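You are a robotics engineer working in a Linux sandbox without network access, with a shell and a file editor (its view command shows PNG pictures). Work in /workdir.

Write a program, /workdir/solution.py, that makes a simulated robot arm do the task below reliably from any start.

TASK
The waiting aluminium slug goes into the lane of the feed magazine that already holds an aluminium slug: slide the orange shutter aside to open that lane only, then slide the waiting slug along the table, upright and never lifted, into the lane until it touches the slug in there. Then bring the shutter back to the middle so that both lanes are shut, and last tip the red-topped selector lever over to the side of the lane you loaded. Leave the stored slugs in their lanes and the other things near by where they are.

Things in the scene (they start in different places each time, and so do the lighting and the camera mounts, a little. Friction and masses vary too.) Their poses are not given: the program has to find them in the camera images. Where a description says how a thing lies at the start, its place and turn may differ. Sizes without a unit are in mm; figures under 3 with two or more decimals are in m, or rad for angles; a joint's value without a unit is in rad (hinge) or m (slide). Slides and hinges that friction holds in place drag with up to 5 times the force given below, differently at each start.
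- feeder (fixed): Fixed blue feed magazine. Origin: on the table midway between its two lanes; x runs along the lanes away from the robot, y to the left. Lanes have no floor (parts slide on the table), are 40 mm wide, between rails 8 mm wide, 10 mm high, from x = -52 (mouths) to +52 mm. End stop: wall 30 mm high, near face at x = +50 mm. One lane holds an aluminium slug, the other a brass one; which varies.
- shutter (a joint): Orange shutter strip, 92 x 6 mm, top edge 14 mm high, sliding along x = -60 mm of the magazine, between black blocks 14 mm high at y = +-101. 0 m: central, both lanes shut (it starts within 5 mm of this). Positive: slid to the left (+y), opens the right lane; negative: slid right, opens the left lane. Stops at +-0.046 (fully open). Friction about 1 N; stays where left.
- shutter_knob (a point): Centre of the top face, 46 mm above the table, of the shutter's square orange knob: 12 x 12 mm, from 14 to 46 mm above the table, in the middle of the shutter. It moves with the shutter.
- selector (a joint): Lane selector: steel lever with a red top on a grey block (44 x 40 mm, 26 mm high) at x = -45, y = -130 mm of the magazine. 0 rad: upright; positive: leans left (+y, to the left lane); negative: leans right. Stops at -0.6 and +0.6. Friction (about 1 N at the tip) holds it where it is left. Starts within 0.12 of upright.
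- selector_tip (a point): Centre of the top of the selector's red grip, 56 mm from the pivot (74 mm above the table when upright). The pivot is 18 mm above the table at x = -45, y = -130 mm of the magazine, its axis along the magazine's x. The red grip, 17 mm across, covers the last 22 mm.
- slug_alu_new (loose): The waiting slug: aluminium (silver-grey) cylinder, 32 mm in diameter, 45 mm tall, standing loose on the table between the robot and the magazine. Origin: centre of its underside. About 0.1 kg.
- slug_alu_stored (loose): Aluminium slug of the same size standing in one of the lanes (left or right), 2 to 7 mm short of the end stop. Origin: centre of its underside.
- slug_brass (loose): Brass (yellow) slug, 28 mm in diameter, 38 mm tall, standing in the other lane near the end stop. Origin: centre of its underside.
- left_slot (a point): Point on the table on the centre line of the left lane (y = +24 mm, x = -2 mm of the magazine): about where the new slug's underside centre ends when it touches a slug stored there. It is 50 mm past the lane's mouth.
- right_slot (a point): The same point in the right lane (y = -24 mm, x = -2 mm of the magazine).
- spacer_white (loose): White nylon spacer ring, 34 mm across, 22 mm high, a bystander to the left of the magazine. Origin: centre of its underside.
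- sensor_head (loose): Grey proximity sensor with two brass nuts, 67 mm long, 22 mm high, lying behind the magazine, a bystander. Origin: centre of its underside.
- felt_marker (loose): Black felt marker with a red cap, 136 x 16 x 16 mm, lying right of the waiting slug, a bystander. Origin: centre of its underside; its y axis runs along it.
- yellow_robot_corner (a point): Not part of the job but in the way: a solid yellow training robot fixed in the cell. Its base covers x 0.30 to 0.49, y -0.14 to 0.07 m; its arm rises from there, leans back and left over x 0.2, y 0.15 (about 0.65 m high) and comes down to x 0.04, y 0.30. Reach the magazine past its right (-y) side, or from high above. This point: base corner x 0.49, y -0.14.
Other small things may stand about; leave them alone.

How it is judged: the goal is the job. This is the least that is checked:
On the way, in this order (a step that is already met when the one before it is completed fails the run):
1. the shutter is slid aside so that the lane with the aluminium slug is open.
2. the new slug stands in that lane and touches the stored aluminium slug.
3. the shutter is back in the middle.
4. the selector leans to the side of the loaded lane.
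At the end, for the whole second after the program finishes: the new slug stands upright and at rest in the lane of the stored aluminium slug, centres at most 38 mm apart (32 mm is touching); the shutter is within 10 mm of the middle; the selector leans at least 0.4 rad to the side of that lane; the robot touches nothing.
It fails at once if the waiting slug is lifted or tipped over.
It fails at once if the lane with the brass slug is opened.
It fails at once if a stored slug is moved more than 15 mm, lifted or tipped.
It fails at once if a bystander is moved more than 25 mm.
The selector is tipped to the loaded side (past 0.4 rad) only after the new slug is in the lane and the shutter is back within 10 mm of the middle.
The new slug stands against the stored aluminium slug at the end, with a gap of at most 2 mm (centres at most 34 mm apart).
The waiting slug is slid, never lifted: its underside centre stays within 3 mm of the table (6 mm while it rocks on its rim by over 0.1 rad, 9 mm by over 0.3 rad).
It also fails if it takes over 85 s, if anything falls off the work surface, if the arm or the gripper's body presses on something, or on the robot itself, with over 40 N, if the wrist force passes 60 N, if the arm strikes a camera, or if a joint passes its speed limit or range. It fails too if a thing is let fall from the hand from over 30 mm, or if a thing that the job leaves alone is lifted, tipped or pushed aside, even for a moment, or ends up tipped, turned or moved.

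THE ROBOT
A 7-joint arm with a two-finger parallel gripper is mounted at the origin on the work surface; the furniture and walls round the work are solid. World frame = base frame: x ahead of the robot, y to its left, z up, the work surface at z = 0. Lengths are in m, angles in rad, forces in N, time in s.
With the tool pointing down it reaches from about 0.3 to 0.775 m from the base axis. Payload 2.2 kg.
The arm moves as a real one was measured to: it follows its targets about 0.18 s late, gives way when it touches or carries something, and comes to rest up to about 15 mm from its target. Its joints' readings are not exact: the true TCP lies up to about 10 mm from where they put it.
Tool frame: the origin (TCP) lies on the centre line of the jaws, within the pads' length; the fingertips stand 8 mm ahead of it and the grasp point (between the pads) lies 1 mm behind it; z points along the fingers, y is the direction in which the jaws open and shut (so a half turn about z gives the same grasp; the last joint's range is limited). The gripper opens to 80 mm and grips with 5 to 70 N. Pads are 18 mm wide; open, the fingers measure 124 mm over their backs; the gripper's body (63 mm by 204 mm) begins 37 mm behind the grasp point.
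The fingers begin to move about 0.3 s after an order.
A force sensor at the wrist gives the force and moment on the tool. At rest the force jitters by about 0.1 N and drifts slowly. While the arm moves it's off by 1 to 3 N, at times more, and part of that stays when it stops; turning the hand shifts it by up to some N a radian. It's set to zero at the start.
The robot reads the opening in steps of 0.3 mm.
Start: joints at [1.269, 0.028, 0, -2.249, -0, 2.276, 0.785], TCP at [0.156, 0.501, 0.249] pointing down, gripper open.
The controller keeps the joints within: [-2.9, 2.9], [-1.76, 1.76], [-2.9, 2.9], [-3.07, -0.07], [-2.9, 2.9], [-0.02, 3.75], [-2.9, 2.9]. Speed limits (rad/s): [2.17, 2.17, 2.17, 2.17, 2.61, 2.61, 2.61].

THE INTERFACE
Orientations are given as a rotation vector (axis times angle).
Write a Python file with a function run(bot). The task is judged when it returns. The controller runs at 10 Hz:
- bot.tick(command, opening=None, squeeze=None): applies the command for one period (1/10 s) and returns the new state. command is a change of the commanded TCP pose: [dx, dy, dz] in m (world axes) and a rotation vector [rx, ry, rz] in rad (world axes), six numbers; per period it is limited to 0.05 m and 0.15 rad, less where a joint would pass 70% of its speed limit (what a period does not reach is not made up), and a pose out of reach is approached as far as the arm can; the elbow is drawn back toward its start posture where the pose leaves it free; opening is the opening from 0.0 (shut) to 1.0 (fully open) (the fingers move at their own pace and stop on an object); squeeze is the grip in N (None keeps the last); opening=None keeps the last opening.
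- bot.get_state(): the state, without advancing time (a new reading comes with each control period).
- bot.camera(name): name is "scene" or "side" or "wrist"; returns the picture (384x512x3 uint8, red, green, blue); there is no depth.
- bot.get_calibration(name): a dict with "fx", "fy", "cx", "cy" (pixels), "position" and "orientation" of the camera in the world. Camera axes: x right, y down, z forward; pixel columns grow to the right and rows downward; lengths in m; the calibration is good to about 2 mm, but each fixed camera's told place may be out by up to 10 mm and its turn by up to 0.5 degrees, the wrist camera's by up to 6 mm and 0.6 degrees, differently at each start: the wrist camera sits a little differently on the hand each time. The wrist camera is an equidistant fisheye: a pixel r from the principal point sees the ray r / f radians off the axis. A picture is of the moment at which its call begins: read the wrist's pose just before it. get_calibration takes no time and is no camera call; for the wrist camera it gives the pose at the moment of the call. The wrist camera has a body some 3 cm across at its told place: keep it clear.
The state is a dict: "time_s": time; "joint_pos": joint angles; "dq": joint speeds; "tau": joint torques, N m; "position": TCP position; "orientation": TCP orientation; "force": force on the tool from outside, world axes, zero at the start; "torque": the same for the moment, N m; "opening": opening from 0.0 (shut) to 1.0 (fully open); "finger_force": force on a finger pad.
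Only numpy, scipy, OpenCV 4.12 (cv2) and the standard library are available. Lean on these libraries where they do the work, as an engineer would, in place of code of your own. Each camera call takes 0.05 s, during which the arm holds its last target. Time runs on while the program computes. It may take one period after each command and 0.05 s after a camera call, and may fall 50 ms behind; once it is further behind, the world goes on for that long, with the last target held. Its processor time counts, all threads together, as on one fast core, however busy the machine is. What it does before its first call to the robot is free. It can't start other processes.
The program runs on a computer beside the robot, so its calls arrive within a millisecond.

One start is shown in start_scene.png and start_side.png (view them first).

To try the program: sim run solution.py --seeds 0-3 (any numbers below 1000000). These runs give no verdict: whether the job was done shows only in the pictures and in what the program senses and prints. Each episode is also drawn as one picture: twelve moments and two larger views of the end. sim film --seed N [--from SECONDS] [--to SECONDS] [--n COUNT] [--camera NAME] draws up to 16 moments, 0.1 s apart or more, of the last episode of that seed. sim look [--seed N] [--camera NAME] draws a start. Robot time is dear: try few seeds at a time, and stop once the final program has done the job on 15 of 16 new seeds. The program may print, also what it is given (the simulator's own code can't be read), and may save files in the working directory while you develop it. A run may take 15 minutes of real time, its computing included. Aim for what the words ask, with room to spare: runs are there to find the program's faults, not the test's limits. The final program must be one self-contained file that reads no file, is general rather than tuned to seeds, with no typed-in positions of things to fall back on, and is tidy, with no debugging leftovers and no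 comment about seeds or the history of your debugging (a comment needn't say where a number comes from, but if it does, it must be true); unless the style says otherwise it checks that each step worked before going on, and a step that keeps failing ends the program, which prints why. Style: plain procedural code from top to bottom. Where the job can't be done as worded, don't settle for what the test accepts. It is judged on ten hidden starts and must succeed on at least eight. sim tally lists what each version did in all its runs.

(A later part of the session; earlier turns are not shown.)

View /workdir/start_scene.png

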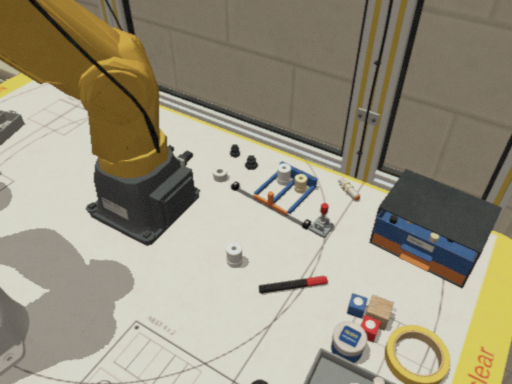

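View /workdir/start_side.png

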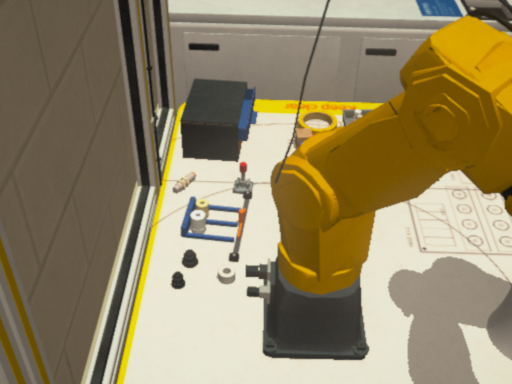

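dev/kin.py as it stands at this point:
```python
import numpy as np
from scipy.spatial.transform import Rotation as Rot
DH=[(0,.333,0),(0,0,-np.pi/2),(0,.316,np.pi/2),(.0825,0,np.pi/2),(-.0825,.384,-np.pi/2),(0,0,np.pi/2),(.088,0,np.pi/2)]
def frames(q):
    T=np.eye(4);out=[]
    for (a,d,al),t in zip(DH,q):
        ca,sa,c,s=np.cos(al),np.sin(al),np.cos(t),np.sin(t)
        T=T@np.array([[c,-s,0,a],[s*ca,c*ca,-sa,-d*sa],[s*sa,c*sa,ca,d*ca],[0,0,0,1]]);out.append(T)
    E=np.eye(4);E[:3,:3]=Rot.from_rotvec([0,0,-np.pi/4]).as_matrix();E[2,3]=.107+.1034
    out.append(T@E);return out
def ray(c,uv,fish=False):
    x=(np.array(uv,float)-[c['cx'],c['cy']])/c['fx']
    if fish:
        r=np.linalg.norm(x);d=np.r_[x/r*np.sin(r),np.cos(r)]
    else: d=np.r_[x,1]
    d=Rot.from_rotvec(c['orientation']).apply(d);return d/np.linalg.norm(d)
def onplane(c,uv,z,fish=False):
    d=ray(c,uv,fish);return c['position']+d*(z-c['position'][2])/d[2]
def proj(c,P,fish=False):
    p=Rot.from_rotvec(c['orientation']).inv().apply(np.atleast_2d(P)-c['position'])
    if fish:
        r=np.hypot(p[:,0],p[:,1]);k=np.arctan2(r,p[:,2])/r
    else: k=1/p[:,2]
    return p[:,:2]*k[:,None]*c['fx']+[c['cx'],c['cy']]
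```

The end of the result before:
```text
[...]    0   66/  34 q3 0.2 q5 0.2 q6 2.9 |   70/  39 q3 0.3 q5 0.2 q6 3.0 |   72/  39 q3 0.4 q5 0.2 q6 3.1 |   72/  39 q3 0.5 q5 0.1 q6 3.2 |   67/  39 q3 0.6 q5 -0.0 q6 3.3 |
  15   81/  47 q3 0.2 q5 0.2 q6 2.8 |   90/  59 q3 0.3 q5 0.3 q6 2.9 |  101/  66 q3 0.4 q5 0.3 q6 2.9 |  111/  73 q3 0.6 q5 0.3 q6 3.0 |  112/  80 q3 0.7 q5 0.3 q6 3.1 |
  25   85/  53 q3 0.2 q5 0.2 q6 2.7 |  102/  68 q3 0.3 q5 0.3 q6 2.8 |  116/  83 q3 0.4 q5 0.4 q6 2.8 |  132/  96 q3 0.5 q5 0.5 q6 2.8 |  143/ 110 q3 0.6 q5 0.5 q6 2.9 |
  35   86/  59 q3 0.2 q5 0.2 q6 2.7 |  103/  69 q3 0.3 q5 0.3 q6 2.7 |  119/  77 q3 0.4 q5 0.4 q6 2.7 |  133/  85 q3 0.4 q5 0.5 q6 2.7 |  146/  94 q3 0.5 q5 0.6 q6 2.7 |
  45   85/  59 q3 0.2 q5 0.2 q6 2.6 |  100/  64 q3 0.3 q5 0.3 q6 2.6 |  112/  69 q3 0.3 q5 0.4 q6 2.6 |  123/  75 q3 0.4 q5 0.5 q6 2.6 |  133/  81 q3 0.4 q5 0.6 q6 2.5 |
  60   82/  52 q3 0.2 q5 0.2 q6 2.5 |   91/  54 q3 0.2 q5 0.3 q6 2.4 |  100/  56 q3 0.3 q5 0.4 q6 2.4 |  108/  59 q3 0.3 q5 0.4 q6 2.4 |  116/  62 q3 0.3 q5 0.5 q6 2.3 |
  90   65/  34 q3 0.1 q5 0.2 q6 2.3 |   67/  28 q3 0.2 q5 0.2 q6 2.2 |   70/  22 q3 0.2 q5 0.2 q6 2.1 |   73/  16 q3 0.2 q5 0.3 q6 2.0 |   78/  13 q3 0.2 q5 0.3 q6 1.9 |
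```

```bash
cd /workdir; python3 - <<'E'
import sys,pickle,cv2,glob;sys.path.insert(0,'dev')
from kin import *
log,P=pickle.load(open('data/sweep.pkl','rb'))
c,im=P[0]['scene']
def hgt(b,t):
    B=onplane(c,np.array(b)/2,0);zs=np.arange(0,.2,.001);d=[np.linalg.norm(proj(c,B+[0,0,z])[0]-np.array(t)/2) for z in zs];print(B.round(3),zs[np.argmin(d)],min(d))
hgt((732,463),(745,398));hgt((915,548),(940,478))
for z in(.08,.1): print([onplane(c,np.array(u)/2,z).round(3) for u in[(745,390),(800,317),(990,388),(948,470)]])
ims=[]
for f in sorted(glob.glob('data/start*')):
    D=pickle.load(open(f,'rb'));s=D['state'];c,im=D['wrist'];R=Rot.from_rotvec(s['orientation'])
    print((R.inv().apply(c['position']-s['position'])*1e3).round(1),(R.inv()*Rot.from_rotvec(c['orientation'])).as_euler('xyz',True).round(2),round(c['fx'],1),round(c['cx'],1),round(c['cy'],1))
    im=cv2.resize(np.hstack([im[270:384,40:160],im[270:384,300:420]])[...,::-1],None,fx=2,fy=2,interpolation=2)
    for P3 in [(.009,.04,.008),(-.009,.04,.008),(.009,.04,-.01),(-.009,.04,-.01)]:
      for sg in(1,-1):
        u,v=proj(c,s['position']+R.apply(np.array(P3)*[1,sg,1]),True)[0];u=u-40 if u<230 else u-180
        cv2.circle(im,(int(u*2),int((v-270)*2)),2,(0,255,0),-1)
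    ims.append(cv2.convertScaleAbs(im,alpha=1.6))
cv2.imwrite('pics/t.png',np.vstack([np.hstack(ims[i:i+3]) for i in (0,3,6,9)]))
log,P=pickle.load(open('data/feel.pkl','rb'))
cv2.imwrite('pics/u.png',cv2.convertScaleAbs(cv2.resize(P[6]['wrist'][1][100:,:,::-1],None,fx=3.5,fy=3.5,interpolation=2),alpha=1.7))
E
```

View /workdir/pics/t.png

View /workdir/pics/u.png

```text
[ 0.559 -0.513  0.   ] 0.099 0.39024162539249274
[ 0.545 -0.707  0.   ] 0.10300000000000001 3.560195778940424
[array([ 0.589, -0.503,  0.08 ]), array([ 0.728, -0.515,  0.08 ]), array([ 0.714, -0.719,  0.08 ]), array([ 0.582, -0.707,  0.08 ])]
[array([ 0.569, -0.508,  0.1  ]), array([ 0.704, -0.519,  0.1  ]), array([ 0.69 , -0.718,  0.1  ]), array([ 0.562, -0.706,  0.1  ])]
[ 85.1  10.2 -83.9] [-2.252e+01  2.000e-02  9.002e+01] 320.4 255.5 193.2
[ 85.1  10.2 -83.8] [-2.252e+01  2.000e-02  9.002e+01] 320.4 255.5 193.2
[ 85.1  10.2 -83.8] [-2.252e+01  2.000e-02  9.002e+01] 320.4 255.5 193.2
[ 85.1  10.2 -83.8] [-2.252e+01  2.000e-02  9.002e+01] 320.4 255.5 193.2
[ 85.1  10.2 -83.8] [-2.252e+01  2.000e-02  9.002e+01] 320.4 255.5 193.2
[ 85.1  10.2 -83.8] [-2.252e+01  2.000e-02  9.002e+01] 320.4 255.5 193.2
[ 85.1  10.2 -83.8] [-2.252e+01  2.000e-02  9.002e+01] 320.4 255.5 193.2
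[ 85.1  10.2 -83.9] [-2.252e+01  2.000e-02  9.002e+01] 320.4 255.5 193.2
[ 85.1  10.2 -83.8] [-2.252e+01  2.000e-02  9.002e+01] 320.4 255.5 193.2
[ 85.1  10.2 -83.8] [-2.252e+01  2.000e-02  9.002e+01] 320.4 255.5 193.2
[ 85.1  10.2 -83.9] [-2.252e+01  2.000e-02  9.002e+01] 320.4 255.5 193.2
[ 85.1  10.2 -83.8] [-2.252e+01  2.000e-02  9.002e+01] 320.4 255.5 193.2
```

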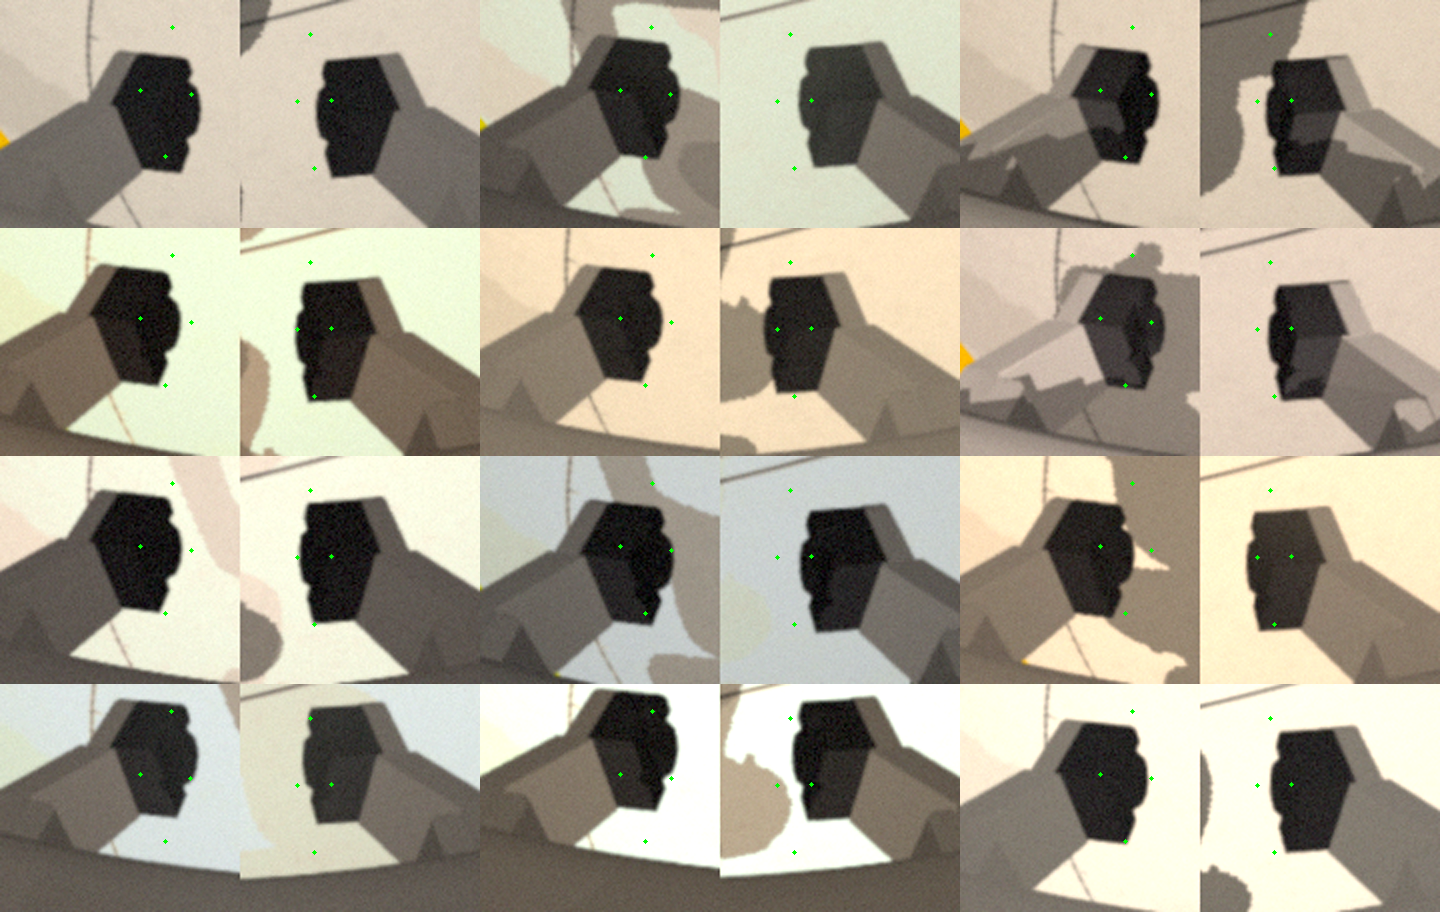

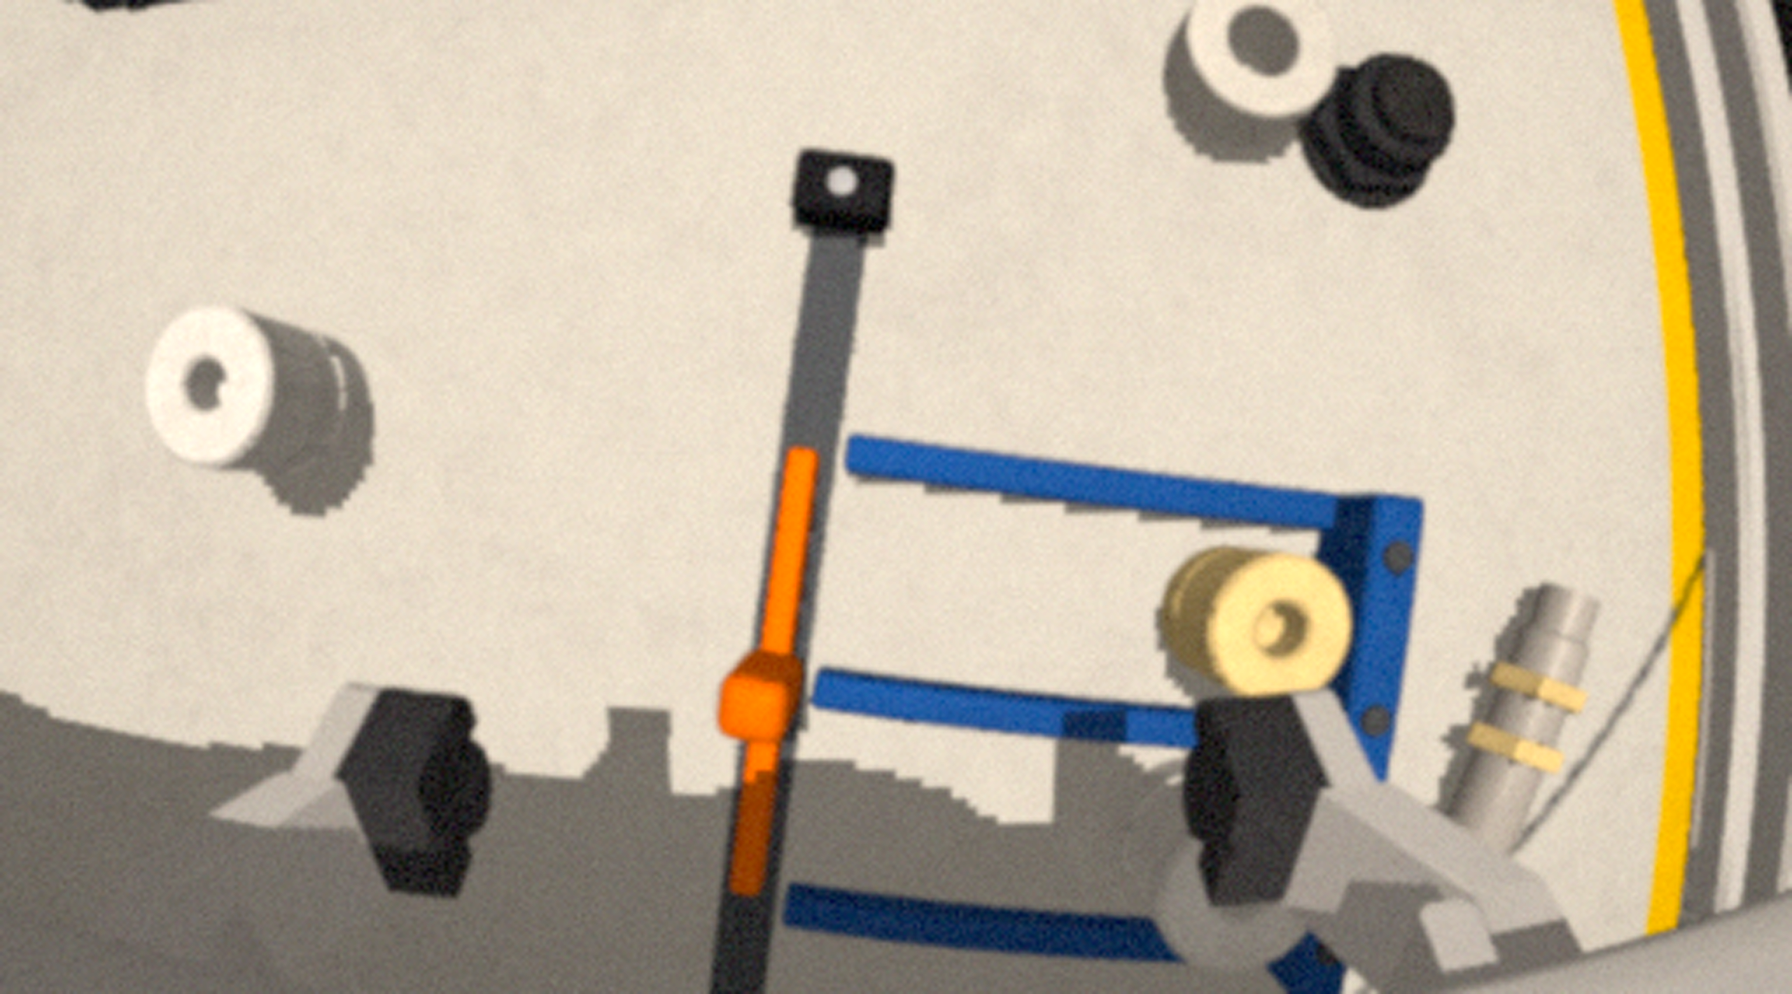

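```bash
cd /workdir; mkdir -p data/w; for i in $(seq 100 159); do f=$(sim look --seed $i --camera wrist | sed 's/picture: //'); mv $f data/w/$i.png; done
cat > dev/tips.py <<'E'
import sys,pickle,cv2,glob;sys.path.insert(0,'dev')
from kin import *
D=pickle.load(open(sorted(glob.glob('data/start*'))[0],'rb'));s=D['state'];c,_=D['wrist'];R=Rot.from_rotvec(s['orientation'])
def tips(im):
    g=cv2.GaussianBlur(im.astype('f4').mean(2),(3,3),0);out=[]
    for sg in (1,-1):
        u,v=proj(c,s['position']+R.apply([0,sg*.046,0]),True)[0].round().astype(int)
        w=g[v-55:v+55,u-40:u+40]
        sm=cv2.blur(w,(15,31));k=np.unravel_index(np.argmin(sm[30:-30,15:-15]),(50,50));k=(k[0]+30,k[1]+15)
        m=(w<sm[k]+22).astype('u1');m=cv2.morphologyEx(m,cv2.MORPH_OPEN,np.ones((5,5)))
        _,l=cv2.connectedComponents(m);m=l==l[k]
        inward=1 if u<c['cx'] else -1
        cols=np.flatnonzero(m[k[0]-12:k[0]+12].any(0));e=cols.max() if inward>0 else cols.min()
        rows=np.flatnonzero(m[:,e-inward*13]);rows=max(np.split(rows,np.flatnonzero(np.diff(rows)>15)+1),key=len)
        out.append((u-40+e,v-55+(rows[0]+rows[-1])/2,rows[-1]-rows[0]))
    return np.array(out)
O=[];A=[]
for f in sorted(glob.glob('data/w/*.png')):
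    t=tips(cv2.imread(f)[...,::-1]);r=[R.inv().apply(ray(c,x[:2],True)) for x in t]
    a=[x/np.hypot(x[0],x[2]) for x in r];k=.08/(a[0][1]-a[1][1]);mid=R.inv().apply(c['position']-s['position'])+k*(a[0]+a[1])/2
    O.append(mid*1e3);print(t.ravel(),(mid*1e3).round(1))
print(np.mean(O,0),np.median(O,0),np.std(O,0))
log,P=pickle.load(open('data/feel.pkl','rb'))
for p,r,st in log[:21:2]:print(np.hypot(*p[:2]).round(3),p[2].round(3),np.arccos(-Rot.from_rotvec(r).as_matrix()[2,2]).round(2))
C=np.array([l[0] for l in log[:110]]);M=np.array([l[2]['position'] for l in log[:110]])
X=np.stack([(C[6-k:len(C)-k]-C[:-6]).ravel() for k in range(6)],1);print(np.linalg.lstsq(X,(M[6:]-C[:-6]).ravel())[0])
E
python3 dev/tips.py
```

```text
[331.  329.5  57.  133.  323.   54. ] [-9.1  0.1  3.7]
[336.  327.5  55.  134.  324.   54. ] [-7.2  1.5  2.1]
[330.  307.5  55.  135.  303.   54. ] [-3.6  0.2 10.6]
[339.  324.5  55.  140.  320.5  53. ] [-7.7  3.3  4.5]
[329. 329.  56. 130. 323.  54.] [-8.5 -0.9  3.2]
[348.  317.   56.  144.  317.5  55. ] [-3.8  6.2  3.6]
[337.  322.5  57.  134.  319.   56. ] [-5.1  1.8  2.9]
[337.  315.5  55.  139.  314.   54. ] [-5.6  2.7  6.9]
[329.  324.   54.  136.  318.5  53. ] [-10.    0.1   7.6]
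[347. 318.  56. 144. 314.  56.] [-3.8  6.   4.4]
[334.  331.5  57.  133.  327.5  53. ] [-8.8  0.9  1.5]
[336.  324.5  57.  136.  322.   54. ] [-7.3  1.9  3.7]
[342.  319.5  57.  140.  317.5  55. ] [-5.   4.1  4.1]
[336.  310.   58.  131.  304.5  55. ] [0.2 1.  5.2]
[332.  318.5  55.  137.  315.5  53. ] [-7.6  1.1  7.7]
[331. 306.  54. 136. 302.  52.] [-3.2  0.6 11. ]
[327. 309.  56. 125. 302.  54.] [-0.2 -2.2  6.6]
[331. 308.  56. 137. 299.  44.] [-3.5  0.8 11.6]
[328.  316.   56.  129.  309.5  53. ] [-4.1 -1.3  6.5]
[337.  335.5  55.  136.  330.   54. ] [-9.9  2.1  0.8]
[326.  317.   56.  128.  310.5  53. ] [-4.8 -2.   6.6]
[345.  314.5  59.  139.  313.   56. ] [-1.7  4.6  3.5]
[334.  320.5  51.  139.  314.   52. ] [-7.8  1.9  7.7]
[333. 326.  58. 131. 322.  56.] [-6.5  0.3  2.4]
[333. 324.  54. 137. 321.  52.] [-9.   1.3  5.8]
[340.  319.5  57.  137.  315.5  55. ] [-4.1  3.   3.8]
[328.  323.   56.  130.  317.5  53. ] [-7.  -1.2  5.1]
[329.  319.5  55.  132.  316.   52. ] [-6.8 -0.6  6.3]
[342.  311.5  59.  139.  308.   56. ] [-1.7  3.9  5.8]
[326.  322.   56.  131.  316.5  55. ] [-8.1 -1.5  6.8]
[345.  323.   54.  147.  322.5  53. ] [-8.4  6.1  5.1]
[329.  312.5  57.  129.  309.5  55. ] [-3.1 -1.1  6.5]
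[341.  321.5  57.  137.  317.   52. ] [-4.2  3.3  3. ]
[336.  303.5  33.  130.  310.5  57. ] [0.7 0.9 4.8]
[323.  310.5  57.  125.  304.   54. ] [-2.5 -3.3  8.1]
[326.  314.5  57.  134.  311.   52. ] [-7.5 -1.  10.2]
[322. 313.  56. 124. 307.  54.] [-3.4 -3.7  7.3]
[340.  307.5  57.  136.  303.5  55. ] [0.2 2.9 6.3]
[317.  316.5  59.  117.  310.   54. ] [-3.2 -6.1  5.1]
[329.  330.5  57.  129.  323.5  53. ] [-8.3 -1.1  2.4]
[331.  322.5  57.  129.  318.   56. ] [-5.2 -0.6  3.3]
[338.  332.5  57.  135.  328.5  55. ] [-8.2  2.2  0.5]
[338.  328.5  55.  138.  326.   54. ] [-8.7  2.7  2.8]
[333.  315.5  55.  139.  312.5  53. ] [-7.2  1.7  9.1]
[327. 310.  54. 134. 304.  52.] [-5.1 -0.8 11.1]
[338.  332.5  57.  133.  328.5  55. ] [-7.3  1.9 -0.5]
[344.  325.5  55.  146.  321.   54. ] [-8.5  5.6  5. ]
[335.  312.   54.  140.  309.5  53. ] [-5.6  2.4  9.4]
[334. 315.  58. 130. 310.  56.] [-1.9  0.4  4.3]
[331.  329.   58.  125.  323.5  55. ] [-5.2 -1.2 -0.2]
[334. 315.  56. 138. 313.  54.] [-6.2  1.8  8.1]
[327.  328.   58.  125.  322.5  55. ] [-6.6 -2.2  1.8]
[342. 322.  58. 134. 317.  56.] [-2.5  3.   1. ]
[337.  319.5  59.  134.  315.5  55. ] [-4.   1.8  3.7]
[329.  319.   52.  129.  316.5  53. ] [-5.3 -1.1  4.8]
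[330. 317.  54. 136. 312.  52.] [-7.2  0.3  8.8]
[335. 323.  56. 139. 319.  52.] [-8.6  2.2  6.3]
[325.  320.   56.  126.  313.5  53. ] [-5.2 -2.6  5.3]
[341. 325.  56. 140. 321.  54.] [-6.9  3.8  3.5]
[323.  307.5  55.  126.  301.5  53. ] [-2.1 -3.1  9.3]
[-5.46690732  0.90683416  5.3068335 ] [-5.42147674  0.97847481  5.10977895] [2.68953508 2.52026166 2.87632025]
0.527 0.254 0.01
0.534 0.283 0.03
0.543 0.337 0.08
0.545 0.409 0.14
0.535 0.491 0.21
0.51 0.575 0.29
0.472 0.651 0.36
0.428 0.712 0.42
0.389 0.755 0.47
0.366 0.776 0.5
0.362 0.779 0.5
[-0.25344137  0.67278672  0.51617536 -0.29381215  1.34452214 -1.57187519]
```

```bash
cd /workdir; cat > solution.py <<'E'
"""Load the waiting aluminium slug into its lane of the feed magazine.

The hand crosses the yellow robot from high above, then works with its jaws
along the lanes and its body leaning to the right: upright, the forearm would
hit the yellow robot. Lengths are in m, angles in rad, forces in N. A magazine
pose is (x, y, table height, yaw) in the frame of the arm's own readings.
"""
import cv2
import numpy as np
from scipy.ndimage import map_coordinates
from scipy.optimize import least_squares
from scipy.spatial.transform import Rotation

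# The magazine and its parts, in the magazine's frame.
LANE_Y = 0.024
RAIL_YS = (-0.048, 0.0, 0.048)
RAIL_HALF_WIDTH, RAIL_HEIGHT, MOUTH_X = 0.004, 0.010, -0.052
SHUTTER_X, SHUTTER_HALF_LENGTH, SHUTTER_HEIGHT = -0.060, 0.046, 0.014
SHUTTER_TRAVEL, KNOB_WIDTH = 0.046, 0.012
PIVOT = np.array([-0.045, -0.130, 0.018])
GRIP_RADIUS, GRIP_WIDTH, SELECTOR_STOP = 0.047, 0.017, 0.6
SLUG_RADIUS, SLUG_HEIGHT, BORE_RADIUS = 0.016, 0.045, 0.0053
BRASS_HEIGHT, STORED_X = 0.038, 0.031

# The hand.
MAX_OPENING = 0.080
LEAN = np.radians(32)
PAD_LANDMARK = np.array([-0.0054, 0.0, 0.0051])  # see find_mount_error, tool frame
FINGER_BACK = 0.018     # from the TCP to where a shut finger's back meets a slug
CLEAR_HEIGHT = 0.085    # TCP height at which the hand clears every part
GRASP_HEIGHT = 0.039    # low enough to grip, with the hand's body above the knob
PUSH_HEIGHT = 0.034
STAGING_X = -0.110      # the slug is lined up with its lane here ...
RELEASE_X = -0.034      # ... and let go here, short of the stored slug

# Motion.
PERIOD = 0.1
PRESS_FORCE = 2.5       # keeps the gripped slug on the table
CRASH_FORCE = 25.0
ATTEMPTS = 3

# Hue, saturation and value ranges.
BLUE = [((98, 90, 15), (125, 255, 255))]
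ORANGE = [((6, 120, 35), (19, 255, 255))]
RED = [((0, 120, 30), (5, 255, 255)), ((170, 120, 30), (180, 255, 255))]


class StepFailed(Exception):
    """The job can't go on; the message says why."""


# ---------------------------------------------------------------- geometry

def grid(xs, ys, zs):
    """All combinations of the given coordinates, one point per row."""
    return np.stack(np.meshgrid(xs, ys, zs, indexing="ij"), -1).reshape(-1, 3)


def to_world(mag, points):
    return Rotation.from_euler("z", mag[3]).apply(points) + mag[:3]


def to_magazine(mag, points):
    return Rotation.from_euler("z", -mag[3]).apply(points - mag[:3])


def hand_rotation(heading, lean):
    """Tool down, camera towards `heading`, body leaning the opposite way."""
    return Rotation.from_euler("xyz", [np.pi, -lean, heading])


def working_rotation(mag, lean=LEAN):
    """Jaws along the lanes, body leaning to the right."""
    return hand_rotation(mag[3] + np.pi / 2, lean)


def grip_point(angle):
    """Where the selector is held when it leans by `angle` (magazine frame)."""
    return PIVOT + GRIP_RADIUS * np.array([0.0, np.sin(angle), np.cos(angle)])


# ------------------------------------------------------------------ vision

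def take_view(bot, name, mount_error=np.zeros(3)):
    """A picture together with the calibration it was taken with."""
    view = dict(bot.get_calibration(name))
    tool = Rotation.from_rotvec(bot.get_state()["orientation"])
    view["position"] = view["position"] + tool.apply(mount_error)
    view["rotation"] = Rotation.from_rotvec(view["orientation"])
    view["fisheye"] = name == "wrist"
    view["picture"] = bot.camera(name)
    return view


def project(view, points):
    """Pixel (column, row) of each world point."""
    p = view["rotation"].apply(np.atleast_2d(points) - view["position"], inverse=True)
    if view["fisheye"]:
        off_axis = np.hypot(p[:, 0], p[:, 1]) + 1e-12
        scale = np.arctan2(off_axis, p[:, 2]) / off_axis
    else:
        scale = 1 / p[:, 2]
    return p[:, :2] * scale[:, None] * [view["fx"], view["fy"]] + [view["cx"], view["cy"]]


def sample(view, image, points):
    """Values of a one-channel image where the world points are seen."""
    return map_coordinates(image, project(view, points).T[::-1], order=1, mode="nearest")


def top_view(view, image, mag, xs, ys, z):
    """The image mapped onto a level plane; rows follow xs and columns ys."""
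    pixels = project(view, to_world(mag, grid(xs, ys, z)))
    pixels = pixels.astype(np.float32).reshape(len(xs), len(ys), 2)
    return cv2.remap(image, pixels, None, cv2.INTER_LINEAR)


def colour_mask(view, ranges):
    hsv = cv2.cvtColor(view["picture"], cv2.COLOR_RGB2HSV)
    return np.any([cv2.inRange(hsv, *r) for r in ranges], axis=0).astype(np.float32)


def find_pad(view, guess):
    """Pixel of the innermost edge of the black finger pad near pixel `guess`."""
    left, top = np.round(guess).astype(int) - (40, 55)
    grey = cv2.blur(view["picture"].mean(axis=2), (3, 3))[top:top + 110, left:left + 80]
    darkest, _, (col, row), _ = cv2.minMaxLoc(cv2.blur(grey, (15, 31))[30:-30, 15:-15])
    col, row = col + 15, row + 30
    dark = cv2.morphologyEx(np.uint8(grey < darkest + 22), cv2.MORPH_OPEN, np.ones((5, 5)))
    cols = np.flatnonzero(dark[row - 12:row + 12].mean(axis=0) > 0.2)
    cols = max(np.split(cols, np.flatnonzero(np.diff(cols) > 12) + 1), key=len)
    edge, outward = (cols[-1], -1) if guess[0] < view["cx"] else (cols[0], 1)
    rows = np.flatnonzero(dark[:, edge + 13 * outward])
    rows = rows[abs(rows - row) < 48]
    return np.array([left + edge, top + (rows[0] + rows[-1]) / 2])


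def find_mount_error(bot):
    """Shift of the wrist camera (tool frame) that explains where it sees the open pads."""
    state = bot.get_state()
    view = take_view(bot, "wrist")
    tool = Rotation.from_rotvec(state["orientation"])
    sides = grid(0.0, [-MAX_OPENING / 2, MAX_OPENING / 2], 0.0)

    def pixels(points):
        return project(view, state["position"] + tool.apply(points))

    seen = np.array([find_pad(view, guess) for guess in pixels(1.15 * sides)])
    fit = least_squares(lambda shift: (pixels(PAD_LANDMARK + sides - shift) - seen).ravel(),
                        np.zeros(3), x_scale=1e-3)
    if np.linalg.norm(fit.x) > 0.009 or abs(fit.fun).max() > 4:
        print("finger pads unclear: using the wrist camera's told place")
        return np.zeros(3)
    return fit.x


def search_magazine(view, xs, ys):
    """Rough magazine pose: the best match of its three blue rails within the area."""
    blue = top_view(view, colour_mask(view, BLUE), np.zeros(4), xs, ys, RAIL_HEIGHT / 2)
    orange = top_view(view, colour_mask(view, ORANGE), np.zeros(4), xs, ys, RAIL_HEIGHT)
    span = np.arange(-35, 36) * 0.08 / 35
    step = xs[1] - xs[0]
    span = np.arange(-round(0.08 / step), round(0.08 / step) + 1) * step
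    best_score, best_pose = 0.0, None
    for yaw in np.radians(np.arange(-30, 31, 3)):
        x, y, _ = to_magazine(np.array([0, 0, 0, yaw]), grid(span, span, 0.0)).T
        from_rail = abs(y[:, None] - RAIL_YS).min(axis=1)
        along = (x > MOUTH_X) & (x < 0.015)
        rails = along & (from_rail < RAIL_HALF_WIDTH)
        around = (x > -0.075) & (x < 0.015) & (abs(y) < 0.07) & ~rails
        strip = (abs(x - SHUTTER_X) < 0.004) & (abs(y) < SHUTTER_HALF_LENGTH)
        kernels = rails / rails.sum() - around / around.sum(), 0.5 * strip / strip.sum()
        score = sum(cv2.filter2D(image, -1, kernel.reshape(len(span), -1))
                    for image, kernel in zip((blue, orange), kernels))
        _, peak, _, (col, row) = cv2.minMaxLoc(score)
        if peak > best_score:
            best_score, best_pose = peak, np.array([xs[row], ys[col], 0.0, yaw])
    if best_score < 0.45:
        raise StepFailed("the magazine is not to be seen")
    return best_pose


def fit_magazine(view, guess):
    """Exact magazine pose: puts the rails' outlines on the edges of the blue region."""
    blue = np.uint8(colour_mask(view, BLUE))
    edge_distance = cv2.GaussianBlur(
        cv2.distanceTransform(1 - blue, cv2.DIST_L2, 5)
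        - cv2.distanceTransform(blue, cv2.DIST_L2, 5), (3, 3), 0)
    eye = to_magazine(guess, view["position"])
    outline = []
    for rail in RAIL_YS:
        # A face turned towards the camera ends at its foot, a hidden one at its top.
        for side in (-1, 1):
            y = rail + side * RAIL_HALF_WIDTH
            z = 0.0 if side * (eye[1] - y) > 0 else RAIL_HEIGHT
            outline.append(grid(np.linspace(-0.047, 0.020, 16), y, z))
        z = 0.0 if eye[0] < MOUTH_X else RAIL_HEIGHT
        outline.append(grid(MOUTH_X, rail + np.linspace(-0.002, 0.002, 6), z))
    outline = np.vstack(outline)
    fit = least_squares(lambda mag: sample(view, edge_distance, to_world(mag, outline)),
                        guess, loss="cauchy", x_scale=[1e-3, 1e-3, 3e-3, 1e-2])
    if np.mean(abs(fit.fun) < 1.5) < 0.6:
        raise StepFailed("the magazine's rails don't match the picture")
    return fit.x


def find_slug(view, mag, centre, reach, step=0.0005):
    """Centre (magazine x, y) of the slug's top that lies within `reach` of `centre`.

    Aluminium has nearly the table's colour, so this looks for the round edges
    of the top face and its bore, whichever way their contrast goes.
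    """
    border = round(0.020 / step)
    xs, ys = (c + step * np.arange(-round(r / step) - border, round(r / step) + border + 1)
              for c, r in zip(centre, reach))
    grey = cv2.GaussianBlur(np.log(view["picture"].mean(axis=2, dtype=np.float32) + 20), (0, 0), 0.8)
    grey = top_view(view, grey, mag, xs, ys, SLUG_HEIGHT)
    gx, gy = np.gradient(grey, step / 0.001)
    strength = gx ** 2 + gy ** 2 + 0.012 ** 2
    span = step * np.arange(-border, border + 1)
    x, y = np.meshgrid(span, span, indexing="ij")
    rings = [np.exp(-((np.hypot(x, y) - r) / 0.0007) ** 2) for r in (SLUG_RADIUS, BORE_RADIUS)]
    weight = 0.65 * rings[0] / rings[0].sum() + 0.35 * rings[1] / rings[1].sum()
    double_angle = 2 * np.arctan2(y, x)
    score = (cv2.filter2D((gx ** 2 - gy ** 2) / strength, -1, weight * np.cos(double_angle))
             + cv2.filter2D(2 * gx * gy / strength, -1, weight * np.sin(double_angle)))
    _, peak, _, (col, row) = cv2.minMaxLoc(score[border:-border, border:-border])
    if peak < 0.3:
        raise StepFailed("an aluminium slug is not to be seen where it should be")
    return np.array([xs[row + border], ys[col + border]])


def find_aluminium_side(view, mag):
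    """+1 if the left lane holds the aluminium slug, -1 if the right one does."""
    red, _, blue = np.moveaxis(view["picture"].astype(np.float32), 2, 0)
    yellowness = (red - blue) / (red + blue + 1)
    patch = np.linspace(-0.008, 0.008, 9)
    left, right = (np.median(sample(view, yellowness, to_world(
        mag, grid(STORED_X + patch, y + patch, BRASS_HEIGHT)))) for y in (LANE_Y, -LANE_Y))
    if abs(left - right) < 0.08:
        raise StepFailed("can't tell the brass slug from the aluminium one")
    return 1 if right > left else -1


def find_shutter(view, mag):
    """How far the shutter stands to the left of the middle."""
    orange = colour_mask(view, ORANGE)
    ys = np.arange(-0.1, 0.1, 0.00025)
    profile = top_view(view, orange, mag, SHUTTER_X + np.linspace(-0.002, 0.002, 5), ys,
                       SHUTTER_HEIGHT).mean(axis=0)
    strip = ys[profile > 0.5]
    if len(strip) == 0 or abs(np.ptp(strip) - 2 * SHUTTER_HALF_LENGTH) > 0.008:
        raise StepFailed("the shutter is not to be seen")
    return (strip[0] + strip[-1]) / 2


def find_selector(view, mag):
    """The selector's angle: the one that best fills its grip's outline with red."""
    red = colour_mask(view, RED)
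    rim = np.linspace(0, 2 * np.pi, 16, endpoint=False)
    grip = np.vstack([np.c_[0.0085 * np.cos(rim), 0.0085 * np.sin(rim), np.full(16, z)]
                      for z in (0.036, 0.044, 0.052)])
    angles = np.arange(-0.75, 0.76, 0.01)
    scores = np.array([sample(view, red, to_world(
        mag, PIVOT + Rotation.from_euler("x", -angle).apply(grip))).mean() for angle in angles])
    if scores.max() < 0.5:
        raise StepFailed("the selector's red grip is not to be seen")
    return angles[scores > scores.max() - 0.08].mean()


# ------------------------------------------------------------------ motion

def start_arm(bot):
    """The record of what the arm was last told and what it last reported."""
    state = bot.get_state()
    return {"bot": bot, "state": state,
            "mount_error": find_mount_error(bot),
            "goal": state["position"].copy(),      # where the TCP should be
            "command": state["position"].copy(),   # where it is told to be
            "correction": np.zeros(3),             # offsets friction and load
            "rotation": Rotation.from_rotvec(state["orientation"])}


def tick(arm, goal, rotation, correct=True, press_from=None):
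    """One control period towards `goal`, with integral action on the position.

    With `press_from`, the vertical force read when unloaded, the height
    follows the force instead, so that the hand presses down by PRESS_FORCE.
    """
    command = goal + arm["correction"]
    turn = (rotation * arm["rotation"].inv()).as_rotvec()
    state = arm["bot"].tick(np.r_[command - arm["command"], turn])
    if correct:
        # The arm runs about a period behind, so it is held against the previous goal.
        error = arm["goal"] - state["position"]
        if press_from is not None:
            error[2] = (state["force"][2] - press_from - PRESS_FORCE) * 0.001
        arm["correction"] = np.clip(arm["correction"] + 0.25 * error, -0.014, 0.014)
        if press_from is not None:
            arm["correction"][2] = min(arm["correction"][2], -0.002)
    arm.update(state=state, goal=goal, command=command, rotation=rotation)
    if np.linalg.norm(state["force"]) > CRASH_FORCE:
        raise StepFailed("the hand has run into something")


def move(arm, goal, rotation=None, speed=0.15, max_force=np.inf, press_from=None):
    """Move in a straight line. Stops and returns False if the force changes by `max_force`."""
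    start, start_rotation, start_force = arm["goal"], arm["rotation"], arm["state"]["force"]
    turn = np.zeros(3) if rotation is None else (rotation * start_rotation.inv()).as_rotvec()
    duration = max(np.linalg.norm(goal - start) / speed, np.linalg.norm(turn) / 0.7, 0.4)
    for u in np.linspace(0, 1, int(np.ceil(duration / PERIOD)) + 1)[1:]:
        s = u * u * (3 - 2 * u)
        tick(arm, start + s * (goal - start), Rotation.from_rotvec(s * turn) * start_rotation,
             correct=speed <= 0.15, press_from=press_from)
        if np.linalg.norm(arm["state"]["force"] - start_force) > max_force:
            relax(arm)
            return False
    return True


def settle(arm, tolerance=0.001, timeout=1.2, press_from=None):
    """Wait for the TCP to come to its goal."""
    axes = 3 if press_from is None else 2
    for _ in range(round(timeout / PERIOD)):
        tick(arm, arm["goal"], arm["rotation"], press_from=press_from)
        if abs(arm["goal"] - arm["state"]["position"])[:axes].max() < tolerance:
            break


def relax(arm):
    """Stop pushing sideways: make the place where the TCP is its goal."""
    arm["correction"][:2] = 0.0
    arm["goal"] = np.r_[arm["state"]["position"][:2], arm["goal"][2]]
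    tick(arm, arm["goal"], arm["rotation"], correct=False)


def order_jaws(arm, width, squeeze=None):
    arm["state"] = arm["bot"].tick(np.zeros(6), width / MAX_OPENING, squeeze)


def set_jaws(arm, width, squeeze=None):
    """Move the fingers, wait for them to stop and return the width they stopped at."""
    widths = []
    while len(widths) < 5 or (abs(widths[-1] - widths[-2]) > 0.0004 and len(widths) < 25):
        order_jaws(arm, width, squeeze)
        widths.append(arm["state"]["opening"] * MAX_OPENING)
    return widths[-1]


def rise(arm, mag, height=CLEAR_HEIGHT):
    move(arm, np.r_[arm["goal"][:2], mag[2] + height], speed=0.1)


def reach(arm, mag, point, width, rotation=None, height=CLEAR_HEIGHT):
    """Come down on a point of the magazine's frame from above; False if blocked."""
    order_jaws(arm, width)
    move(arm, to_world(mag, [point[0], point[1], height]), rotation)
    settle(arm, tolerance=0.002)
    arrived = move(arm, to_world(mag, point), speed=0.05, max_force=6.0)
    if arrived:
        settle(arm)
    return arrived


def take_still_view(arm):
    """A wrist picture, taken once the arm has stopped."""
    for _ in range(10):
        before = arm["state"]["position"]
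        tick(arm, arm["goal"], arm["rotation"], correct=False)
        if np.linalg.norm(arm["state"]["position"] - before) < 0.0004:
            break
    return take_view(arm["bot"], "wrist", arm["mount_error"])


def look_down(arm, mag, eye, speed=0.15):
    """A wrist picture from the point `eye` of the magazine's frame."""
    offset = arm["bot"].get_calibration("wrist")["position"] - arm["bot"].get_state()["position"]
    offset = Rotation.from_rotvec(arm["state"]["orientation"]).apply(offset, inverse=True)
    rotation = working_rotation(mag)
    move(arm, to_world(mag, eye) - rotation.apply(offset), rotation, speed)
    return take_still_view(arm)


def look_at_magazine(arm, mag):
    """A close picture of the shutter and both lanes, and the magazine pose it gives."""
    view = look_down(arm, mag, [-0.045, -0.020, 0.205])
    return view, fit_magazine(view, mag)


# ------------------------------------------------------------------- steps

def cross_yellow_robot(arm):
    """Go up, over the yellow robot and down on its right."""
    x, y, z = arm["goal"]
    start = np.arctan2(y, x)
    # Time, then the TCP's bearing, radius and height, then the hand's heading and lean.
    route = np.array([[0.0, start, np.hypot(x, y), z, start, 0.0],
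                      [1.0, start, 0.53, 0.50, start, 0.2],
                      [2.0, start, 0.37, 0.78, start, 0.5],
                      [4.4, -0.70, 0.37, 0.78, -0.70, 0.5],
                      [5.8, -0.72, 0.52, 0.50, 0.10, 0.2]])
    path = PchipInterpolator(route[:, 0], route[:, 1:])
    for t in np.arange(PERIOD, route[-1, 0] + PERIOD / 2, PERIOD):
        bearing, radius, height, heading, lean = path(t)
        goal = np.array([radius * np.cos(bearing), radius * np.sin(bearing), height])
        tick(arm, goal, hand_rotation(heading, lean), correct=False)


def survey(arm, rough):
    """The magazine's pose and the waiting slug's place, from one high picture."""
    view = look_down(arm, rough, [-0.130, -0.055, 0.340], speed=0.2)
    around = np.arange(-0.13, 0.13, 0.0015)
    mag = fit_magazine(view, search_magazine(view, rough[0] + around, rough[1] + around))
    return mag, find_slug(view, mag, (-0.190, 0.0), (0.100, 0.160), step=0.001)


def slide_shutter(arm, mag, view, target):
    """Bring the shutter to `target`; returns the latest magazine pose and picture."""
    for attempt in range(ATTEMPTS + 1):
        place = find_shutter(view, mag)
        if abs(place - target) < 0.003 and attempt > 0:
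            return mag, view
        if attempt == ATTEMPTS:
            raise StepFailed(f"the shutter stays at {place:.3f} m instead of {target:.3f} m")
        if reach(arm, mag, [SHUTTER_X, place, GRASP_HEIGHT], 0.030):
            if abs(set_jaws(arm, 0.0, 30.0) - KNOB_WIDTH) < 0.003:
                held = to_magazine(mag, arm["state"]["position"])
                # Aiming 4 % long takes an opening shutter right up to its stop.
                held[1] += 1.04 * target - place
                move(arm, to_world(mag, held), speed=0.04, max_force=14.0)
                settle(arm, timeout=0.6)
                relax(arm)
            set_jaws(arm, 0.030)
        rise(arm, mag)
        order_jaws(arm, MAX_OPENING)
        view, mag = look_at_magazine(arm, mag)


def drag_slug(arm, mag, slug, lane_y):
    """Slide the gripped slug to the lane and into it; returns where it is left."""
    grasp = arm["state"]["position"]
    # The jaws have centred the slug along the lanes, but not across them.
    held = to_magazine(mag, grasp)
    across = held[1] - slug[1]
    unloaded = arm["state"]["force"][2]
    arm["correction"][2] = min(arm["command"][2] - grasp[2], 0.0)
    arm["goal"] = np.r_[arm["goal"][:2], grasp[2]]
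    for _ in range(5):
        tick(arm, arm["goal"], arm["rotation"], press_from=unloaded)
    for x in (STAGING_X, RELEASE_X):
        goal = to_world(mag, [x, lane_y + across, held[2]])
        if not move(arm, goal, speed=0.04, max_force=10.0, press_from=unloaded):
            break
        settle(arm, tolerance=0.0012, press_from=unloaded)
    relax(arm)
    return to_magazine(mag, arm["state"]["position"])[:2] - [0.0, across]


def bring_slug_into_lane(arm, mag, slug, lane_y):
    """Returns the latest magazine pose and picture."""
    for _ in range(ATTEMPTS):
        view = look_down(arm, mag, [slug[0], slug[1], 0.205])
        slug = find_slug(view, mag, slug, (0.015, 0.015))
        if reach(arm, mag, [slug[0], slug[1], GRASP_HEIGHT], 0.050):
            if abs(set_jaws(arm, 0.0, 45.0) - 2 * SLUG_RADIUS) < 0.003:
                slug = drag_slug(arm, mag, slug, lane_y)
            set_jaws(arm, 0.042)
            arm["correction"][2] = 0.0
        rise(arm, mag)
        order_jaws(arm, MAX_OPENING)
        view, mag = look_at_magazine(arm, mag)
        if slug[0] > MOUTH_X:
            slug = find_slug(view, mag, slug, (0.012, 0.012))
            if abs(slug[1] - lane_y) < 0.006:
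                return mag, view, slug
    raise StepFailed("the slug won't go into the lane")


def push_slug_home(arm, mag, view, slug, lane_y):
    """Close the gap to the stored slug with the back of a finger."""
    for attempt in range(ATTEMPTS + 1):
        slug = find_slug(view, mag, slug, (0.012, 0.008))
        stored = find_slug(view, mag, (STORED_X, lane_y), (0.007, 0.007))
        gap = np.linalg.norm(stored - slug) - 2 * SLUG_RADIUS
        if gap < 0.001:
            return mag, view
        if attempt == ATTEMPTS:
            raise StepFailed(f"the slug stays {gap * 1000:.1f} mm short of the stored one")
        behind = np.array([slug[0] - SLUG_RADIUS - FINGER_BACK, lane_y + 0.003, PUSH_HEIGHT])
        if reach(arm, mag, behind - [0.009, 0, 0], 0.0):
            ahead = gap + 0.002 * (attempt + 1)
            if move(arm, to_world(mag, behind + [ahead, 0, 0]), speed=0.018, max_force=6.0):
                settle(arm, timeout=0.5)
            pushed_to = to_magazine(mag, arm["state"]["position"])
            slug[0] += max(pushed_to[0] - behind[0], 0.0)
            move(arm, to_world(mag, pushed_to - [0.012, 0, 0]), speed=0.03)
        rise(arm, mag)
        order_jaws(arm, MAX_OPENING)
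        view, mag = look_at_magazine(arm, mag)


def tip_selector(arm, mag, side):
    """Tip the selector over to `side`."""
    # The hand leans away from the yellow robot or from the toolbox, whichever is nearer.
    lean = np.interp(to_world(mag, PIVOT)[1], [-0.45, -0.35], np.radians([-15, 20]))
    rotation = working_rotation(mag, lean)
    height = 0.110
    rise(arm, mag, 0.125)
    for attempt in range(ATTEMPTS + 1):
        order_jaws(arm, MAX_OPENING)
        move(arm, to_world(mag, [PIVOT[0], PIVOT[1] - 0.015, 0.125]), rotation)
        angle = find_selector(take_still_view(arm), mag)
        if side * angle > 0.48:
            return
        if attempt == ATTEMPTS:
            raise StepFailed(f"the selector stays at {angle:.2f} rad")
        if reach(arm, mag, grip_point(angle), 0.036, height=height):
            if abs(set_jaws(arm, 0.0, 12.0) - GRIP_WIDTH) < 0.004:
                offset = arm["state"]["position"] - to_world(mag, grip_point(angle))
                for step in np.linspace(angle, side * (SELECTOR_STOP + 0.03), 14)[1:]:
                    tick(arm, to_world(mag, grip_point(step)) + offset, rotation)
                settle(arm, timeout=0.6)
                relax(arm)
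            set_jaws(arm, 0.036)
        rise(arm, mag, height)


def run(bot):
    try:
        arm = start_arm(bot)
        rough = search_magazine(take_view(bot, "scene"),
                                np.arange(0.25, 0.8, 0.002), np.arange(-0.7, 0.1, 0.002))
        cross_yellow_robot(arm)
        mag, slug = survey(arm, rough)
        view, mag = look_at_magazine(arm, mag)
        side = find_aluminium_side(view, mag)
        lane_y = side * LANE_Y

        mag, view = slide_shutter(arm, mag, view, -side * SHUTTER_TRAVEL)
        mag, view, slug = bring_slug_into_lane(arm, mag, slug, lane_y)
        mag, view = push_slug_home(arm, mag, view, slug, lane_y)
        mag, view = slide_shutter(arm, mag, view, 0.0)
        tip_selector(arm, mag, side)
        print(f"done: {'left' if side > 0 else 'right'} lane loaded")
    except StepFailed as reason:
        print(f"stopped: {reason}")
E
sed -i 's/^from scipy.ndimage/from scipy.interpolate import PchipInterpolator\nfrom scipy.ndimage/; /span = np.arange(-35, 36)/d' solution.py
cat > dev/off.py <<'E'
import sys,pickle,glob,time;sys.path[:0]=['.','dev']
import solution as S,numpy as np,cv2
from scipy.spatial.transform import Rotation as Rot
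class B:
    def __init__(s,D):s.D=D
    def get_state(s):return s.D['state']
    def get_calibration(s,n):return s.D[n][0]
    def camera(s,n):return s.D[n][1]
last={}
def tr(f,e,a):
    if e=='call' and f.f_code.co_filename.endswith('solution.py') and f.f_code.co_name.startswith(('find','fit','search')):
        f.f_trace_lines=False
        def t(f,e,a):
            if e=='return':last.update(f.f_locals)
            return t
        return t
sys.settrace(tr)
if __name__=='__main__':
  for f in sorted(glob.glob('data/start*')):
    D=pickle.load(open(f,'rb'));b=B(D);t=time.process_time()
    m=S.search_magazine(S.take_view(b,'scene'),np.arange(0.25, 0.8, 0.002), np.arange(-0.7, 0.1, 0.002))
    print(m.round(3),round(last['best_score'],2),round(time.process_time()-t,2),(S.find_mount_error(b)*1e3).round(1),last['fit'].fun.round(1))
  E=[]
  for f in sorted(glob.glob('data/w/*')):
    D['wrist']=(D['wrist'][0],cv2.imread(f)[...,::-1].copy());e=S.find_mount_error(B(D))*1e3;E.append(np.r_[e,np.linalg.norm(e),abs(last['fit'].fun).max()])
  E=np.array(E);print(E.mean(0),E.std(0),np.sort(E[:,3]).round(1),np.sort(E[:,4]).round(1))
  log,P=pickle.load(open('data/feel.pkl','rb'));e=S.find_mount_error(B(pickle.load(open('data/start_104801.pkl','rb'))))
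  for k in (3,4,6,1):
    v=S.take_view(B(P[k]),'wrist',e);a=np.arange(-.13,.13,.0015)
    m=S.search_magazine(v,.58+a,-.28+a);print(m,last['best_score']);m=S.fit_magazine(v,m);print(m.round(4),np.mean(abs(last['fit'].fun)<1.5),np.median(last['fit'].fun))
    for g in (lambda:(S.find_slug(v,m,(-.19,0),(.1,.16),.001),last['peak']),lambda:(S.find_slug(v,m,(.031,-.024),(.007,.007)),last['peak']),lambda:(S.find_aluminium_side(v,m),last['left'],last['right']),lambda:(S.find_shutter(v,m),np.ptp(last['strip'])),lambda:(S.find_selector(v,m),last['scores'].max())):
        try:print('   ',g())
        except S.StepFailed as x:print('   ',x)
E
python3 dev/off.py
```

```text
[ 0.566 -0.286  0.    -0.157] 0.8 0.53 [ 2.9 -3.   2.8] [ 0.  -0.5  0.   0.4]
[ 0.548 -0.318  0.     0.105] 1.07 0.52 [-0.1 -3.5  2.1] [-0.   0.2 -0.  -0.2]
[ 0.604 -0.292  0.    -0.105] 1.23 0.52 [ 4.2 -1.5  0.6] [-0.1  1.1 -0.1 -1.1]
[ 0.634 -0.588  0.    -0.209] 0.65 0.53 [0.9 1.3 2. ] [-0.1  1.3 -0.1 -1.2]
[ 0.63  -0.678  0.    -0.052] 0.8 0.52 [ 3.5  2.6 -1.9] [ 0.  -0.1  0.   0.1]
[ 0.596 -0.318  0.    -0.157] 1.24 0.5 [ 5.3 -2.5 -1.4] [-0.1  0.8 -0.1 -0.8]
[ 0.534 -0.284  0.    -0.105] 1.04 0.51 [-0.7  0.7  2.3] [-0.   0.1 -0.  -0.1]
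[ 0.626 -0.232  0.    -0.052] 0.95 0.51 [-0.2 -3.   4.6] [ 0.  -0.3  0.   0.3]
[ 0.622 -0.242  0.     0.105] 1.13 0.52 [1.8 2.7 2.2] [-0.   0.2 -0.  -0.2]
[ 0.59  -0.31   0.    -0.105] 0.97 0.5 [-0.5 -1.1 -4.7] [ 0.  -0.3  0.   0.3]
[ 0.626 -0.292  0.    -0.052] 1.17 0.5 [-4.9 -2.4 -2.1] [-0.1  0.9 -0.1 -0.9]
[ 0.574 -0.272  0.     0.   ] 1.25 0.51 [-1.  -1.5  3.3] [-0.   0.2 -0.  -0.2]
finger pads unclear: using the wrist camera's told place
[ 0.05761523 -0.88286522 -0.11414668  4.4268368   0.7471673 ] [2.57217547 2.50413187 2.88376071 1.5497596  0.76587086] [0.  1.1 1.8 1.9 2.3 2.5 2.6 2.6 2.7 2.9 2.9 3.  3.2 3.3 3.3 3.5 3.5 3.6
 3.6 3.6 3.7 3.8 3.9 3.9 4.  4.1 4.1 4.1 4.1 4.2 4.2 4.4 4.7 4.7 4.9 5.
 5.  5.2 5.3 5.4 5.5 5.6 5.7 5.8 5.8 5.9 6.  6.  6.  6.1 6.2 6.2 6.3 6.4
 6.4 6.5 6.6 6.6 6.7 6.8] [0.  0.  0.  0.1 0.1 0.1 0.2 0.2 0.2 0.2 0.2 0.2 0.2 0.3 0.3 0.3 0.3 0.3
 0.4 0.4 0.5 0.5 0.5 0.5 0.5 0.6 0.6 0.6 0.6 0.6 0.6 0.6 0.7 0.7 0.7 0.7
 0.8 0.8 0.8 0.8 0.8 0.8 0.9 0.9 0.9 0.9 1.  1.  1.  1.  1.1 1.2 1.2 1.2
 1.2 1.3 1.4 1.8 3.  5.2]
[ 0.57       -0.296       0.         -0.15707963] 1.327760934829712
[ 0.5779 -0.2967 -0.0019 -0.163 ] 0.631578947368421 0.4341588
    (array([-0.184,  0.041]), 0.8648359775543213)
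    (array([ 0.024, -0.023]), 0.856836199760437)
    (-1, np.float32(0.29480237), np.float32(0.06782881))
    the shutter is not to be seen
    the selector's red grip is not to be seen
[ 0.57       -0.293       0.         -0.15707963] 1.3019523620605469
[ 0.5703 -0.2929  0.0007 -0.1659] 0.6578947368421053 1.1542569
    (array([-0.107,  0.145]), 0.39924412965774536)
    (array([ 0.03  , -0.0225]), 0.8870760202407837)
    (-1, np.float32(0.2962258), np.float32(0.06596438))
    (np.float64(0.0015000000000000846), np.float64(0.09300000000000008))
    the selector's red grip is not to be seen
[ 0.5715     -0.293       0.         -0.15707963] 1.3455471992492676
[ 0.5717 -0.2933  0.0014 -0.1645] 0.7017543859649122 0.79002583
    (array([-0.175,  0.041]), 0.8101837635040283)
    an aluminium slug is not to be seen where it should be
    (-1, np.float32(0.29364184), np.float32(0.052658245))
    (np.float64(0.0016250000000000847), np.float64(0.09275000000000008))
    the selector's red grip is not to be seen
[ 0.5715     -0.29        0.         -0.15707963] 1.3453702926635742
[ 0.5747 -0.2894  0.003  -0.1668] 0.6842105263157895 0.72094285
    (array([-0.093,  0.15 ]), 0.43500420451164246)
    (array([ 0.029 , -0.0235]), 0.8664047718048096)
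    (-1, np.float32(0.28597927), np.float32(0.06551813))
    (np.float64(0.0013750000000000845), np.float64(0.09125000000000008))
    (np.float64(0.06000000000000071), np.float32(0.6653144))
```

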